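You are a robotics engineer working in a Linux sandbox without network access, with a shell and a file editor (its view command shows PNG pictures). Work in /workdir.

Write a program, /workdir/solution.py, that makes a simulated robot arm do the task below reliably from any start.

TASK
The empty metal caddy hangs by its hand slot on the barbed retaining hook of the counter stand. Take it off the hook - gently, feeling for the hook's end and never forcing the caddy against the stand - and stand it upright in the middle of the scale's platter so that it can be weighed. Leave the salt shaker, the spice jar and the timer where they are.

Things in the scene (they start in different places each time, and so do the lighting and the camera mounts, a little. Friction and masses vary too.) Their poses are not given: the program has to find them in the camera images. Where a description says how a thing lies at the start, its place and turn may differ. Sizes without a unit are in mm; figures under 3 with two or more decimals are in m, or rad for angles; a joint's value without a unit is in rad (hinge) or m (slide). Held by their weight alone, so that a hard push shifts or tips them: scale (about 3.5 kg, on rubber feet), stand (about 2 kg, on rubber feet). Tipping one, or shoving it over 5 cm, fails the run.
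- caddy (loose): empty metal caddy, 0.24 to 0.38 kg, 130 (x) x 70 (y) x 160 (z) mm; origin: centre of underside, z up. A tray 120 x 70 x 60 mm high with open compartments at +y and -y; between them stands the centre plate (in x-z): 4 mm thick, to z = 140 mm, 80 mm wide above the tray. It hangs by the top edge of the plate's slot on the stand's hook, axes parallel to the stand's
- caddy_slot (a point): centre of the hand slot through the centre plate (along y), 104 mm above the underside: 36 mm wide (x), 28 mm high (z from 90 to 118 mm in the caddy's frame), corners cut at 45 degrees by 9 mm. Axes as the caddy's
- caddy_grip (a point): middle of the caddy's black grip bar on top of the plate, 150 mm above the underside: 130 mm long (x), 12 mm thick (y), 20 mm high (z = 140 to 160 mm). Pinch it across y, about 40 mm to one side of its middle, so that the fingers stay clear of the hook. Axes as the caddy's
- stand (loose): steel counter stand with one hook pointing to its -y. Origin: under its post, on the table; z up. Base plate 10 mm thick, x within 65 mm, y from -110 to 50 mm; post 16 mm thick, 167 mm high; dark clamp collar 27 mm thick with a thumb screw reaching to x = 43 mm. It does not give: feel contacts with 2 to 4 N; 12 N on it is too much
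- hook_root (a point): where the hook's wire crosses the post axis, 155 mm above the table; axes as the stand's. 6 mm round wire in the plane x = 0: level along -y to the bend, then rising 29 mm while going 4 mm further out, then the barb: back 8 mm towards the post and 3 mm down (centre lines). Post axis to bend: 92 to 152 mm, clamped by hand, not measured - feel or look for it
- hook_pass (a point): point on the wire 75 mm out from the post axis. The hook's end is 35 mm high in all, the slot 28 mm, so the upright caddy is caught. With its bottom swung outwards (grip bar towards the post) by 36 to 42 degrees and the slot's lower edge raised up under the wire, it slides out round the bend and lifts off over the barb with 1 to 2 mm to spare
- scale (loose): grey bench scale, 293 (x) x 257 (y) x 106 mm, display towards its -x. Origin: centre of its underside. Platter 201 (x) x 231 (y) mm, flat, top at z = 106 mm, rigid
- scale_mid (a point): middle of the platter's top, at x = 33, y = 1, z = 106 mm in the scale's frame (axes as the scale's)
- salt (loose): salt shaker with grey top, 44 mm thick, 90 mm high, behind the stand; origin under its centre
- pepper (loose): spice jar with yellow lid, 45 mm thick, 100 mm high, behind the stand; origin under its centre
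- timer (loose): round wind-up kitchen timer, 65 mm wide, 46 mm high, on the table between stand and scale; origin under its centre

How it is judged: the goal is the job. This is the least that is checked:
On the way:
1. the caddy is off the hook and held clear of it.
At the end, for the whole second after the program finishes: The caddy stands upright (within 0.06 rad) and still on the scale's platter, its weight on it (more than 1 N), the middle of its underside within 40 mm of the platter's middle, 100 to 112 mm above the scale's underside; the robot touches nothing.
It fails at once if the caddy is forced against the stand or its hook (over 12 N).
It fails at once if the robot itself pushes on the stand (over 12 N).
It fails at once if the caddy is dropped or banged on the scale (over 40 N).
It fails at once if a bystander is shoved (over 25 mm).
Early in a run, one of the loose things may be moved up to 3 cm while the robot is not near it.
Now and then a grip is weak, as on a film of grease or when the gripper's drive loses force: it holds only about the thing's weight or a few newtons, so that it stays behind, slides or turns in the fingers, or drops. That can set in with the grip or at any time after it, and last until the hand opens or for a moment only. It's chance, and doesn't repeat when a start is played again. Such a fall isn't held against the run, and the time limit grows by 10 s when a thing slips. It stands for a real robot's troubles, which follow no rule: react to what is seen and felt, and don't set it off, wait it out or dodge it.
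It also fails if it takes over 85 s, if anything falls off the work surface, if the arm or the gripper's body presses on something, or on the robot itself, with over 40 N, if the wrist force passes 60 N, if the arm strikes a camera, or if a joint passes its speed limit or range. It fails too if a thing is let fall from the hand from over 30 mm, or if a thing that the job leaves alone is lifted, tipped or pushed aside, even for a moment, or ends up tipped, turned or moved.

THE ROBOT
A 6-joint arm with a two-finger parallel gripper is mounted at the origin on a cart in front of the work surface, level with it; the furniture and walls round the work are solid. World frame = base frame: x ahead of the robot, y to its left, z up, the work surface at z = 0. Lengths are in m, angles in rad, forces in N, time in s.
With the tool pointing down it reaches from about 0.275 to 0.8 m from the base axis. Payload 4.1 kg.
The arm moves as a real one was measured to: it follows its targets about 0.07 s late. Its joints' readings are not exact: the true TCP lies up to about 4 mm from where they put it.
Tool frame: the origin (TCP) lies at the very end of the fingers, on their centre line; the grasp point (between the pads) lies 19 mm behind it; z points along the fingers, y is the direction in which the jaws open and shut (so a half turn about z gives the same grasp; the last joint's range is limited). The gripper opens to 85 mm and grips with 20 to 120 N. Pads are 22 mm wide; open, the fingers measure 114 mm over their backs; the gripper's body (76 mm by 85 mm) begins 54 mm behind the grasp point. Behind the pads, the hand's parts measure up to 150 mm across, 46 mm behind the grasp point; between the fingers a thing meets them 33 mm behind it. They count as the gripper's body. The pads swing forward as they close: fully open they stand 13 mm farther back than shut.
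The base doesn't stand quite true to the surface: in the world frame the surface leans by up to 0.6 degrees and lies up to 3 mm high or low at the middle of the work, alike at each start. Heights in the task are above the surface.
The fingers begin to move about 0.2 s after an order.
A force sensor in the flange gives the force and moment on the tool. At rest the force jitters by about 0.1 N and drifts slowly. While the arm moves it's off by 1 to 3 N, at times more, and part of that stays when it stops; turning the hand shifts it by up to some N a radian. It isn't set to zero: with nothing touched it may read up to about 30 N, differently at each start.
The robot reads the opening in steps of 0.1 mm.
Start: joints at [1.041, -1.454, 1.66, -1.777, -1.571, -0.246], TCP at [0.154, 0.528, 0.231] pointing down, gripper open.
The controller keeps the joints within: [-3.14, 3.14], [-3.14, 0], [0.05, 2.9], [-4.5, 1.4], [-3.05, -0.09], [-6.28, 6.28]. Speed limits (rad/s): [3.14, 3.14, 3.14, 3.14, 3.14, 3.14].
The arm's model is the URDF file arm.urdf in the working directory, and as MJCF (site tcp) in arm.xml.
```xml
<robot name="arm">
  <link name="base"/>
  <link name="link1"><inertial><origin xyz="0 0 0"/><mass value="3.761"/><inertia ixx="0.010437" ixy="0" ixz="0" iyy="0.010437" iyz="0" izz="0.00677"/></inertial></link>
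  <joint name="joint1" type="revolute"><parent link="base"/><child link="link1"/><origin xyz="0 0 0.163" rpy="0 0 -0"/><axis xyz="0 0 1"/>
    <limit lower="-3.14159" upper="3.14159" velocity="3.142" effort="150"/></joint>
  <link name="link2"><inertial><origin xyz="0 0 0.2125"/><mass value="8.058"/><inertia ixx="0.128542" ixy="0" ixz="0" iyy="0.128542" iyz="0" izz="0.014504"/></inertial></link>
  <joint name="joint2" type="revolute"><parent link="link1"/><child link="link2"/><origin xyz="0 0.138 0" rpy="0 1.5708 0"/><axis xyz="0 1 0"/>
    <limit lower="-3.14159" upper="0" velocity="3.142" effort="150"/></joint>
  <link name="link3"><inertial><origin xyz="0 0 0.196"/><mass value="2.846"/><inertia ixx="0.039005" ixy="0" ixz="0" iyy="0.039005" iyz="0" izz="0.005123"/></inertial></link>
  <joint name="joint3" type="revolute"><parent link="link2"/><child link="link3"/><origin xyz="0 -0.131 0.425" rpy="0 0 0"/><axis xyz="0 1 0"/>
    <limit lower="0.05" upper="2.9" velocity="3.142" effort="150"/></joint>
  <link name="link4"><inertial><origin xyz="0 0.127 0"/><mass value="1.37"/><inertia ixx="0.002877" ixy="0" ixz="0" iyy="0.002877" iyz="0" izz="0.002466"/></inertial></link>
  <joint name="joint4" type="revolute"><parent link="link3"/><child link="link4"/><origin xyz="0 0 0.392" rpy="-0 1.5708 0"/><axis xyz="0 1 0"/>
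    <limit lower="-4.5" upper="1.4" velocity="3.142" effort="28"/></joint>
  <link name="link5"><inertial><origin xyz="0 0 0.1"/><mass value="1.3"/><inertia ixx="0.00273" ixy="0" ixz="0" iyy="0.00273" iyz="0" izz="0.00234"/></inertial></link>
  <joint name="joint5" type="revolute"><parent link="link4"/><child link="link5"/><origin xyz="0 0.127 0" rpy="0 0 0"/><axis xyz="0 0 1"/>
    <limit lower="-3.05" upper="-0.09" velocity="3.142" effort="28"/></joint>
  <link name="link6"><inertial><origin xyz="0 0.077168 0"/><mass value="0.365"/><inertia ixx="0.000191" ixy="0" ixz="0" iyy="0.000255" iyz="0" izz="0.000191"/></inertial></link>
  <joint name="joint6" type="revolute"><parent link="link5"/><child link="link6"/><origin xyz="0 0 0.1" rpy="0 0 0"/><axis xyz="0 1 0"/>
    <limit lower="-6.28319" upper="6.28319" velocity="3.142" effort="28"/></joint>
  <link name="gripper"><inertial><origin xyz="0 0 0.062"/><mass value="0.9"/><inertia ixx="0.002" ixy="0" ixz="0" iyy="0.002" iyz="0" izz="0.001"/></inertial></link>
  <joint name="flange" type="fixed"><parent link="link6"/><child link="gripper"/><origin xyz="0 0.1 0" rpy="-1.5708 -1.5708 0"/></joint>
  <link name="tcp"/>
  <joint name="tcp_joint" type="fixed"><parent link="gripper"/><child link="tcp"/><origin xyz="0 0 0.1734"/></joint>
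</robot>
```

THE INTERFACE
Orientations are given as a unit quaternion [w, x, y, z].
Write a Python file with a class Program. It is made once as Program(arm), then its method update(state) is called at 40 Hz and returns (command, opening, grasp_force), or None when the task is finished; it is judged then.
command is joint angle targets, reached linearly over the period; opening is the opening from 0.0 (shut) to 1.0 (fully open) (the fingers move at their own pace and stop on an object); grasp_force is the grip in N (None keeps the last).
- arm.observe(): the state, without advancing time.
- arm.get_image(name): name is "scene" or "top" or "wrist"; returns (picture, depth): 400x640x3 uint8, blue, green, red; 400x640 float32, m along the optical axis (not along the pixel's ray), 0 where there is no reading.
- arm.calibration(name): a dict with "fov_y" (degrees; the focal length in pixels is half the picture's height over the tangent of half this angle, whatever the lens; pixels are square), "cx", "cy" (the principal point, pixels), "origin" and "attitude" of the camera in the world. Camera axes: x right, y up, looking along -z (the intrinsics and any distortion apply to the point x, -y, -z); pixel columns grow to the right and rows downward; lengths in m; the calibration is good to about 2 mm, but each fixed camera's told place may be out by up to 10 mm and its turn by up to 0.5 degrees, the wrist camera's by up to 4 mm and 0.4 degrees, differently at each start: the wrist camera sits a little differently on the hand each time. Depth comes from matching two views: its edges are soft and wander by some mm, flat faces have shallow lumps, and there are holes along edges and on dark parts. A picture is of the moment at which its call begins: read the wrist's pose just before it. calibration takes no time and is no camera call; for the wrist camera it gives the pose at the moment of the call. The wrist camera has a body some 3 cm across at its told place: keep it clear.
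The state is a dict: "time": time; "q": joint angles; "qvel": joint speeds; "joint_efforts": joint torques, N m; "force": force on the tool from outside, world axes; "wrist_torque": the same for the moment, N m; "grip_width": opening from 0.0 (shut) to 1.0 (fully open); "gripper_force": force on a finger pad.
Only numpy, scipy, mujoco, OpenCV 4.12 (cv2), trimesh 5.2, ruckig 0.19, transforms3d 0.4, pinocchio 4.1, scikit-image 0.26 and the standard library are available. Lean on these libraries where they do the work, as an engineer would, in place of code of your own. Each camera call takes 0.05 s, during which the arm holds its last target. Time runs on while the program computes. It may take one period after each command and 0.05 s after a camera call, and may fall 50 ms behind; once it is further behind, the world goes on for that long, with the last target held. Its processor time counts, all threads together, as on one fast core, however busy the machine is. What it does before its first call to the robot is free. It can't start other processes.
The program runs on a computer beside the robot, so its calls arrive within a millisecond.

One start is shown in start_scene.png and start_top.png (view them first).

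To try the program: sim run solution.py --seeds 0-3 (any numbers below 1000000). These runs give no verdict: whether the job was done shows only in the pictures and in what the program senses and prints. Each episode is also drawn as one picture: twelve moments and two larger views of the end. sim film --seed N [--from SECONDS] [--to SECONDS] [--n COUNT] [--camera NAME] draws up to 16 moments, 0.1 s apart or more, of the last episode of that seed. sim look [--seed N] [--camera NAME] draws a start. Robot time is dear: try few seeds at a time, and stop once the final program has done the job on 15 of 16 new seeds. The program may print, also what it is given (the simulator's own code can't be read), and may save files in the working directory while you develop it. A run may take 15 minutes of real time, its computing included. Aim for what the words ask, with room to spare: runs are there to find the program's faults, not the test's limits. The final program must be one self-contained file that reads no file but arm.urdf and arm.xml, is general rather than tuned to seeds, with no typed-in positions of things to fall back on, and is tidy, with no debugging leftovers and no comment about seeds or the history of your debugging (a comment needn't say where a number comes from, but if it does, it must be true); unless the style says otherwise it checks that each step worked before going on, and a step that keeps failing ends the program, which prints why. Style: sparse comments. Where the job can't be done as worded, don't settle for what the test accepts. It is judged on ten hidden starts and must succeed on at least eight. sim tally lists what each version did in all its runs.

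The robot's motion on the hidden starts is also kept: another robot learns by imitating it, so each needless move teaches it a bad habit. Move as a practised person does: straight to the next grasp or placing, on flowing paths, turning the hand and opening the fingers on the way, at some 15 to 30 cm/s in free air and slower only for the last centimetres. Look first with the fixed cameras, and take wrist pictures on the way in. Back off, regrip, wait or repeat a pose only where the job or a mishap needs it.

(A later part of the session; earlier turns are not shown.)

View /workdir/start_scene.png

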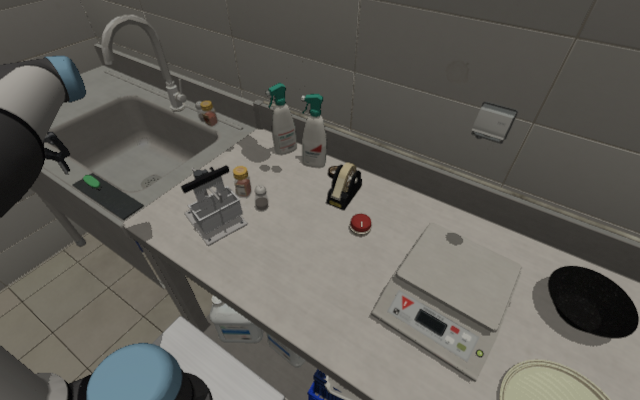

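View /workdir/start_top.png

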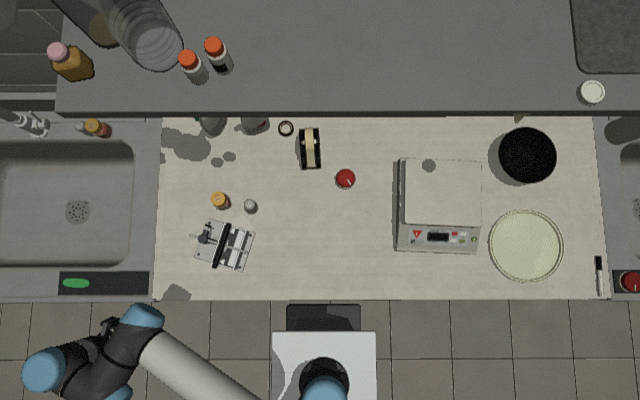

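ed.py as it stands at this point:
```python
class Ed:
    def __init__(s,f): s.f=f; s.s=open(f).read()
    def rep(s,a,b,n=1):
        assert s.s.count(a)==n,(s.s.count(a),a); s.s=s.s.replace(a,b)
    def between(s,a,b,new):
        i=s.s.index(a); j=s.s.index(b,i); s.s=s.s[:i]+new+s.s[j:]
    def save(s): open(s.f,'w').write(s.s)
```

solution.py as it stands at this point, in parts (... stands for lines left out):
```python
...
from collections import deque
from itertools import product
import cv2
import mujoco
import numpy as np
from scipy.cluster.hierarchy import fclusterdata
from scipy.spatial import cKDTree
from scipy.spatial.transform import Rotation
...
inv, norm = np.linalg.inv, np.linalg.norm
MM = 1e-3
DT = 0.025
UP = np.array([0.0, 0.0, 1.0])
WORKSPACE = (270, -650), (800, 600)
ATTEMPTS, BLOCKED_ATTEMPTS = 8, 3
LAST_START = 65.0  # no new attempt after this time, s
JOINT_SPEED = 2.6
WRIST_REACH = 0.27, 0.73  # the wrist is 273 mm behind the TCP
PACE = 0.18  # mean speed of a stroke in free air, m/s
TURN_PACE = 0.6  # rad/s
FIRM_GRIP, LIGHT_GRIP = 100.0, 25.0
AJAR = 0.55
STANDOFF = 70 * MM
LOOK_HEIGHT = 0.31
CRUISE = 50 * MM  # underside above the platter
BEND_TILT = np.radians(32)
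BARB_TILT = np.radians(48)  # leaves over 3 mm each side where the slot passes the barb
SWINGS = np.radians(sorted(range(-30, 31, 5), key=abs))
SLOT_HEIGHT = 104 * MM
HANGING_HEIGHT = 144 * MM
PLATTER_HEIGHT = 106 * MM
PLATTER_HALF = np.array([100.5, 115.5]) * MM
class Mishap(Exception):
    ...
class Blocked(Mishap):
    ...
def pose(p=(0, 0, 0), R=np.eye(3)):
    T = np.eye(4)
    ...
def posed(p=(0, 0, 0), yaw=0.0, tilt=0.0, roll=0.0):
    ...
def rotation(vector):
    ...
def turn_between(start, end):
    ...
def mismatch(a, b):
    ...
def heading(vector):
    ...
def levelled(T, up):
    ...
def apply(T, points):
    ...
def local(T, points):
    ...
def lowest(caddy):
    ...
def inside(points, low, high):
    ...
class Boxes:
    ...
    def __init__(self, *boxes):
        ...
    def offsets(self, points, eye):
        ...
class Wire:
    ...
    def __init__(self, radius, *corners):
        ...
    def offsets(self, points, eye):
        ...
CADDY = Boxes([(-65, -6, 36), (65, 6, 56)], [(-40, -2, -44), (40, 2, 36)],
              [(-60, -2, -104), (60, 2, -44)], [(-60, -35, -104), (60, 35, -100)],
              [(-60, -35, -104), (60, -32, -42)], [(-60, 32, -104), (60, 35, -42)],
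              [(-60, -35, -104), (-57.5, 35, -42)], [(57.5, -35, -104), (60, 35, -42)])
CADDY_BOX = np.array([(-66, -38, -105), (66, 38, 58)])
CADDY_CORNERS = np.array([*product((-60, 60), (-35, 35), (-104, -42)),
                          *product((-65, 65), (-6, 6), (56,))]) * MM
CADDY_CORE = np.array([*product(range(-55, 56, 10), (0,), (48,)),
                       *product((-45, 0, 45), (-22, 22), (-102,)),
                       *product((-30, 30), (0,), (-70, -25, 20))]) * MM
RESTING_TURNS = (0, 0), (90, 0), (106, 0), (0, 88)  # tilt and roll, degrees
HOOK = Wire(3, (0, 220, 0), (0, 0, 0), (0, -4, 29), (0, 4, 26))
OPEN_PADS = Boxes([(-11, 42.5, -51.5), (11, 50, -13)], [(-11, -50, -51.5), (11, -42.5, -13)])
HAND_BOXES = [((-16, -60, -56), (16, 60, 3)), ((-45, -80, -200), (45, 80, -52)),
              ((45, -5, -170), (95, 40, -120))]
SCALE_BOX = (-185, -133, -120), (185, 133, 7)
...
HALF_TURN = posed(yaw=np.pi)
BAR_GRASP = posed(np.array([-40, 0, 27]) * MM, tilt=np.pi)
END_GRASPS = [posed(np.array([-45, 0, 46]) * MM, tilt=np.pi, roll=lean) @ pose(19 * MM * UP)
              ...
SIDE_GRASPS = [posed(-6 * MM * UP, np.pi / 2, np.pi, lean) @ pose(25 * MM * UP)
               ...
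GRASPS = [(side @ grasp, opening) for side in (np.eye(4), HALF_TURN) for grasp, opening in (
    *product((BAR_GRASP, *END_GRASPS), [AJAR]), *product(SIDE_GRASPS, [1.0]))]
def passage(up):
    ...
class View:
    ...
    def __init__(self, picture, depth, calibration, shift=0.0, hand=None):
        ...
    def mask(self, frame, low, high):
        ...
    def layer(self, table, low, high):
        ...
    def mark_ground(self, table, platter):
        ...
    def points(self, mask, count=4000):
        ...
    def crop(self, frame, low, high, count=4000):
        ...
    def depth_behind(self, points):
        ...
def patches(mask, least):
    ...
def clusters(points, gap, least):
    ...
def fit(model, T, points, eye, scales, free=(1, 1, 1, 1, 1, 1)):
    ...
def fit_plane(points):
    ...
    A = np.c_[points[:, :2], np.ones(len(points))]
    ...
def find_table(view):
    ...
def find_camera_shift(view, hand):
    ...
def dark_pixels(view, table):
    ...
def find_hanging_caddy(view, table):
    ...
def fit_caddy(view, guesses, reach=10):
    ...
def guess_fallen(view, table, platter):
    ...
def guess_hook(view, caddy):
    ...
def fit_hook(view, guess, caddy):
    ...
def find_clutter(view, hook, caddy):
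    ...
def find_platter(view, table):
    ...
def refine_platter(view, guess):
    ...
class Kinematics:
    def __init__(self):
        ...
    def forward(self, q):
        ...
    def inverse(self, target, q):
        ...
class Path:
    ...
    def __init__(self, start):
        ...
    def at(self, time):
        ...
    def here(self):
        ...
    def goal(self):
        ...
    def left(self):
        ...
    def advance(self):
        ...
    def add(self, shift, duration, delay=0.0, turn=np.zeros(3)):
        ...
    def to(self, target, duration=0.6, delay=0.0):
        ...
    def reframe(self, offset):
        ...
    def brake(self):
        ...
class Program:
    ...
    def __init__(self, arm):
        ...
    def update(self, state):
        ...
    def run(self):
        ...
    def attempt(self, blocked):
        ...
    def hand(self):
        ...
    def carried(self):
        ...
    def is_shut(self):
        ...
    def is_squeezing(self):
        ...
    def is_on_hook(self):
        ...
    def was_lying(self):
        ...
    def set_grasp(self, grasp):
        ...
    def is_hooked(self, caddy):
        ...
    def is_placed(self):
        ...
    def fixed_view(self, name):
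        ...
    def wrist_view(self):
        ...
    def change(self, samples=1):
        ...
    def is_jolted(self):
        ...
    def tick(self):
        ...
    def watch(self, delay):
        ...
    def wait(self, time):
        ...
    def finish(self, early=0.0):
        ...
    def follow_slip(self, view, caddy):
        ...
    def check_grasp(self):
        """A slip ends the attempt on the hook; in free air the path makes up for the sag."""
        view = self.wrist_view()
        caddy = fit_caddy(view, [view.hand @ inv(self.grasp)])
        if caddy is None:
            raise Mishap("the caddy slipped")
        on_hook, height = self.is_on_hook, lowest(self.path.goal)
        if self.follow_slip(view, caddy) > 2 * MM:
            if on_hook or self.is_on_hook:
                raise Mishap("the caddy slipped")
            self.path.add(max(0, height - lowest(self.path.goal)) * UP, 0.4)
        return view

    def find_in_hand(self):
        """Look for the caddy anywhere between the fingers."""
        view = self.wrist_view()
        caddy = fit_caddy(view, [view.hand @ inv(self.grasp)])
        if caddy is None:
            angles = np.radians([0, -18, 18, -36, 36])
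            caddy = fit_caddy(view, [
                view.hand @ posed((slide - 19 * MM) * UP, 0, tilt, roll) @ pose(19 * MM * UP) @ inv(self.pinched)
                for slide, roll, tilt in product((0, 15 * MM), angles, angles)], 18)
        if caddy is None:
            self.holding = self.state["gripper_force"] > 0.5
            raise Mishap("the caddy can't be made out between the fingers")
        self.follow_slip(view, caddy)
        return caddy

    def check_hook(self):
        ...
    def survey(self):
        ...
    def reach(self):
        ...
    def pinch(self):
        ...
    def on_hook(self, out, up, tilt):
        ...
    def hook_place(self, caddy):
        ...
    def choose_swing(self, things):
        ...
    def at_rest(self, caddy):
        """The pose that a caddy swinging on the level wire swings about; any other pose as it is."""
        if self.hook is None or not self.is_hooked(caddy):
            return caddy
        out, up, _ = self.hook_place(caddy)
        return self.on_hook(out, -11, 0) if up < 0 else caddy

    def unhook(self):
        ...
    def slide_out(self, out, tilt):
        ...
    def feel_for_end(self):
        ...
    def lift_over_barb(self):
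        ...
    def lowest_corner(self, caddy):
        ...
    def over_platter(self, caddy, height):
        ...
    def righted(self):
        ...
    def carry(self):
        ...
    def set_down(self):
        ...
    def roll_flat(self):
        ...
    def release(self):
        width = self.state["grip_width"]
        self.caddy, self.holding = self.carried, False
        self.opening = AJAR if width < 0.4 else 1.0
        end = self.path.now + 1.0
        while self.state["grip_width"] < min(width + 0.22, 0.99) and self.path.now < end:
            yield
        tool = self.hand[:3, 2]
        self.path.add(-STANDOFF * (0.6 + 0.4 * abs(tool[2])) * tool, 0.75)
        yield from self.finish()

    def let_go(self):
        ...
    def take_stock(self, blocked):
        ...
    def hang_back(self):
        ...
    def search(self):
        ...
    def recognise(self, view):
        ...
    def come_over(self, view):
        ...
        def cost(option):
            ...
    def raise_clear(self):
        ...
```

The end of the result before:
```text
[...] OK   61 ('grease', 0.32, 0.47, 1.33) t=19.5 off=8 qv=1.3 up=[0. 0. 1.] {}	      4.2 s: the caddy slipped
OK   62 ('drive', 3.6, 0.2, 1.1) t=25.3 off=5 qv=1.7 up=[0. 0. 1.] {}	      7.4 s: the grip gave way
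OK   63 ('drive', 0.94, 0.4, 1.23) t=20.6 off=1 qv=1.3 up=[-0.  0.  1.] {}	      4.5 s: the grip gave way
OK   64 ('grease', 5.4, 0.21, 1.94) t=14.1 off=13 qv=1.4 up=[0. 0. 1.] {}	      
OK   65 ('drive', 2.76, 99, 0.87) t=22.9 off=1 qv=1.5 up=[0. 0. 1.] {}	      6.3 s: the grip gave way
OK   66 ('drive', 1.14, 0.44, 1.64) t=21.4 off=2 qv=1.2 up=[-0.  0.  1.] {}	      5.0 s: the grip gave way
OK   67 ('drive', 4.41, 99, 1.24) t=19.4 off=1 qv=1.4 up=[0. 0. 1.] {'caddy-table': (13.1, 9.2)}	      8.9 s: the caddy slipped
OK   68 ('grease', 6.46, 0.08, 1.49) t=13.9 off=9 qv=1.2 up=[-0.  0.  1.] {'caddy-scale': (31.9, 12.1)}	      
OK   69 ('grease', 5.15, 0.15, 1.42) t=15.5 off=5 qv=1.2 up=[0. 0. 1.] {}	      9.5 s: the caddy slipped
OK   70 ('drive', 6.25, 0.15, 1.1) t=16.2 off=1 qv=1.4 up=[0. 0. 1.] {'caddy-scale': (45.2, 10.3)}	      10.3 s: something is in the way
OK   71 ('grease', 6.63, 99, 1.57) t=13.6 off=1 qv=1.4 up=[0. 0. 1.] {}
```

```bash
cd /workdir && python3 mock.py one 16 "('drive',4.01,99,0.91)" "(7.4,0.1)" | cut -c1-200 | head -40; cp pics/m.png pics/m16.png; python3 mock.py one 20 "('grease',2.51,99,1.79)" "(6.5,0.3)" | cut -c1-200 | head -60; cp pics/m.png pics/m20.png;  python3 mock.py one 7 "('drive',3.97,99,1.09)" "(7.6,0.22)" | cut -c1-200 | head -50
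```

```text
FAIL 16 ('drive', 4.01, 99, 0.91) t=11.1 off=416 qv=0.7 up=[-0.7  0.1  0.7] {}
      0.18 reach  [478. 188. 144.] [-0. -0.  1.]
        2.52 pinch  [478. 188. 144.] [-0. -0.  1.]
        3.92 unhook/slide_out [-53.19 -11.02  -0.  ] [478. 188. 144.] [0. 0. 1.]
        5.63 unhook/feel_for_end [-4.12  1.02  0.54] [461. 142. 156.] [-0.   -0.52  0.86]
        6.45 unhook/lift_over_barb [5.29 1.27 0.56] [459. 134. 156.] [-0.   -0.53  0.85]
        7.95 carry [ 3.81 39.15  0.6 ] [457. 136. 194.] [-0.06 -0.56  0.82]
      8.3 s: the caddy slipped
        8.38  [2.075e+01 4.783e+01 1.000e-02] [418. 131. 203.] [-0.72 -0.01  0.69]
      8.7 s: the caddy can't be made out between the fingers
      9.0 s: the caddy can't be made out between the fingers
      9.2 s: the caddy can't be made out between the fingers
      9.5 s: the caddy can't be made out between the fingers
      9.8 s: the caddy can't be made out between the fingers
      10.0 s: the caddy can't be made out between the fingers
      10.3 s: the caddy can't be made out between the fingers
      Giving up: the caddy can't be made out between the fingers.
FAIL 20 ('grease', 2.51, 99, 1.79) t=25.4 off=495 qv=1.0 up=[ 0. -0.  1.] {'caddy-stand': (13.1, 7.4)}
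      0.18 reach  [424. 189. 144.] [ 0. -0.  1.]
        2.42 pinch  [424. 189. 144.] [0. 0. 1.]
        3.82 unhook/slide_out [-60.05 -10.69   0.  ] [424. 189. 144.] [ 0. -0.  1.]
        5.48 unhook/feel_for_end [-4.64  1.42  0.54] [407. 136. 156.] [-0.   -0.52  0.86]
        6.30 unhook/lift_over_barb [5.13 1.65 0.56] [405. 127. 156.] [-0.   -0.53  0.85]
      7.2 s: the caddy slipped
        7.30  [ 5.16 12.27  0.83] [394. 130. 167.] [-0.16 -0.74  0.66]
        7.60 take_stock/hang_back [ 5.2  12.18  0.83] [395. 130. 167.] [-0.15 -0.74  0.66]
      8.5 s: something is in the way
        8.50  [8.11 4.61 0.74] [400. 125. 159.] [ 0.06 -0.67  0.74]
        8.73 search/release [-23.12 -11.55  -0.15] [410. 155. 143.] [0.47 0.15 0.87]
        9.85 search [-2.361e+01 -1.023e+01  1.000e-02] [406. 157. 144.] [-0.09 -0.01  1.  ]
        11.65 come_over [-27.27 -11.23  -0.09] [413. 158. 143.] [0.13 0.09 0.99]
        12.35 pinch [-26.79 -11.26  -0.04] [412. 158. 143.] [0.12 0.04 0.99]
      12.7 s: the caddy is not where it was
        12.80  [-26.88 -11.29  -0.06] [413. 158. 143.] [0.13 0.06 0.99]
        13.07 search [-2.702e+01 -1.110e+01 -2.000e-02] [412. 158. 144.] [0.06 0.02 1.  ]
        14.02 come_over [-2.705e+01 -1.091e+01  1.000e-02] [411. 159. 144.] [ 0.02 -0.01  1.  ]
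        14.72 pinch [-2.698e+01 -1.106e+01 -1.000e-02] [411. 159. 144.] [0.05 0.01 1.  ]
      15.1 s: the caddy is not where it was
        15.17  [-26.97 -10.74   0.04] [410. 159. 144.] [-0.01 -0.04  1.  ]
        15.45 search [-26.91 -11.25  -0.04] [412. 158. 143.] [0.11 0.04 0.99]
        16.40 come_over [-26.83 -11.21  -0.03] [412. 158. 143.] [0.09 0.03 1.  ]
        17.10 pinch [-2.683e+01 -1.112e+01 -1.000e-02] [411. 158. 144.] [0.06 0.01 1.  ]
      17.5 s: the caddy is not where it was
        17.55  [-26.76 -11.39  -0.08] [413. 158. 143.] [0.17 0.08 0.98]
        17.82 search [-2.686e+01 -1.090e+01  2.000e-02] [410. 159. 144.] [ 0.02 -0.02  1.  ]
        18.77 come_over [-2.682e+01 -1.118e+01 -2.000e-02] [411. 158. 143.] [0.08 0.02 1.  ]
        19.48 pinch [-26.77 -11.28  -0.04] [412. 158. 143.] [0.11 0.04 0.99]
      19.9 s: the caddy is not where it was
        19.93  [-26.85 -10.63   0.04] [410. 159. 144.] [-0.03 -0.04  1.  ]
        20.20 search [-26.69 -11.39  -0.06] [412. 158. 143.] [0.15 0.06 0.99]
        21.15 come_over [-26.7 -11.1  -0. ] [411. 158. 144.] [0.06 0.   1.  ]
        21.85 pinch [-2.670e+01 -1.099e+01  1.000e-02] [410. 159. 144.] [ 0.03 -0.01  1.  ]
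      22.2 s: the caddy is not where it was
        22.30  [-26.57 -11.46  -0.07] [413. 158. 143.] [0.18 0.07 0.98]
        22.58 search [-26.72 -10.78   0.03] [410. 159. 144.] [-0.01 -0.03  1.  ]
        23.53 come_over [-26.61 -11.34  -0.04] [412. 158. 143.] [0.12 0.04 0.99]
        24.23 pinch [-26.56 -11.4   -0.05] [412. 158. 143.] [0.14 0.05 0.99]
      24.6 s: the caddy is not where it was
        24.68  [-26.68 -10.65   0.03] [409. 159. 144.] [-0.02 -0.03  1.  ]
      Giving up: the caddy is not where it was.
OK   7 ('drive', 3.97, 99, 1.09) t=21.8 off=1 qv=1.2 up=[-0.  0.  1.] {'caddy-timer': (10.0, 10.7), 'caddy-table': (12.6, 10.7), 'link5-shelf': (212.6, 12.4)}
      0.18 reach  [533. 259. 144.] [-0. -0.  1.]
        2.37 pinch  [533. 259. 144.] [-0.  0.  1.]
        3.77 unhook/slide_out [-45.17 -10.98   0.  ] [533. 259. 144.] [ 0. -0.  1.]
        5.43 unhook/feel_for_end [-4.49  0.73  0.54] [549. 222. 156.] [-0.01 -0.51  0.86]
        6.30 unhook/lift_over_barb [5.27 0.94 0.55] [553. 214. 156.] [-0.   -0.53  0.85]
        7.80 carry [ 0.76 34.26  0.47] [546. 216. 189.] [-0.09 -0.45  0.89]
      8.2 s: the caddy slipped
        8.23  [16.49 49.   -0.07] [526. 190. 204.] [-0.56  0.07  0.82]
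      8.5 s: the caddy can't be made out between the fingers
        8.85 raise_clear [21.39 52.82 -0.09] [526. 184. 208.] [-0.59  0.09  0.8 ]
        9.85 carry [ 5.580e+01  6.064e+01 -2.000e-02] [535. 150. 215.] [-0.62  0.02  0.78]
      10.9 s: the grip gave way
        10.92  [119.9  -51.48   0.  ] [476.  54. 103.] [-0. -0.  1.]
        11.35 search/release [119.8  -50.88  -0.  ] [475.  54. 104.] [-0.  0.  1.]
        12.47 search [119.8  -50.88  -0.  ] [475.  54. 104.] [0. 0. 1.]
        13.42 come_over [119.8  -50.88  -0.  ] [475.  54. 104.] [-0.  0.  1.]
        14.60 pinch [119.8  -50.88  -0.  ] [475.  54. 104.] [0. 0. 1.]
        16.00 raise_clear [119.79 -50.89   0.  ] [475.  54. 104.] [-0. -0.  1.]
        16.97 carry [119.56  75.4    0.  ] [475.  54. 230.] [-0. -0.  1.]
        18.90 set_down [503.12 103.93  -0.  ] [ 553. -331.  259.] [-0.01  0.    1.  ]
        20.00 let_go/release [520.96  55.47  -0.  ] [ 558. -348.  210.] [-0.01  0.    1.  ]
```

```bash
cd /workdir && cat > e32.py <<'E'
from ed import Ed
e=Ed('solution.py')
e.between('''            angles = np.radians([0, -18''','''        if caddy is None:
            self.holding = ''','''            pads, angles = pose(-19 * MM * UP), np.radians([0, -20, 20, -40, 40])
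            slips = [pose(slide * UP) @ posed(roll=roll) @ posed(tilt=tilt)
                     for slide, roll, tilt in product((0, 15 * MM), angles, angles)]
            caddy = fit_caddy(view, [view.hand @ pads @ slip @ inv(self.pinched @ pads) for slip in slips], 18)
''')
e.rep('''        tool = self.hand[:3, 2]
        self.path.add(-STANDOFF * (0.6 + 0.4 * abs(tool[2])) * tool, 0.75)
''','''        tool, headroom = self.hand[:3, 2], LOOK_HEIGHT - self.hand[2, 3]
        self.path.add(-np.clip(headroom, 0, STANDOFF * (0.6 + 0.4 * abs(tool[2]))) * tool, 0.75)
''')
e.rep('''        return self.on_hook(out, -11, 0) if up < 0 else caddy''','''        return posed(self.on_hook(out, -11, 0)[:3, 3], heading(caddy[:3, 0])) if up < 0 else caddy''')
e.rep('LOOK_HEIGHT = 0.31\n','LOOK_HEIGHT = 0.31  # keeps the wrist below the shelf\n')
e.save()
E
python3 e32.py; for a in "16 ('drive',4.01,99,0.91)" "20 ('grease',2.51,99,1.79)" "7 ('drive',3.97,99,1.09)" "27 ('drive',3.93,99,0.84)" ; do set -- $a; (python3 mock.py one $1 "$2" "(1,3)" | cut -c1-200 | grep -e ' s: ' -e OK -e FAIL) & done; wait
```

```text
FAIL 16 ('drive', 4.01, 99, 0.91) t=11.1 off=416 qv=0.7 up=[-0.7  0.1  0.7] {}
      8.3 s: the caddy slipped
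      8.7 s: the caddy can't be made out between the fingers
      9.0 s: the caddy can't be made out between the fingers
      9.2 s: the caddy can't be made out between the fingers
      9.5 s: the caddy can't be made out between the fingers
      9.8 s: the caddy can't be made out between the fingers
      10.0 s: the caddy can't be made out between the fingers
      10.3 s: the caddy can't be made out between the fingers
OK   7 ('drive', 3.97, 99, 1.09) t=21.5 off=1 qv=1.2 up=[-0.  0.  1.] {'caddy-table': (16.6, 10.4)}
      8.2 s: the caddy slipped
      10.6 s: the grip gave way
OK   20 ('grease', 2.51, 99, 1.79) t=24.6 off=1 qv=1.6 up=[-0.  0.  1.] {'caddy-stand': (13.1, 7.4)}
      7.2 s: the caddy slipped
      8.5 s: something is in the way
OK   27 ('drive', 3.93, 99, 0.84) t=35.0 off=2 qv=1.6 up=[0. 0. 1.] {'caddy-stand': (14.5, 27.0)}
      7.9 s: the grip gave way
      19.2 s: the caddy is not where it was
      21.6 s: the caddy is not where it was
      24.1 s: the caddy is not where it was
```

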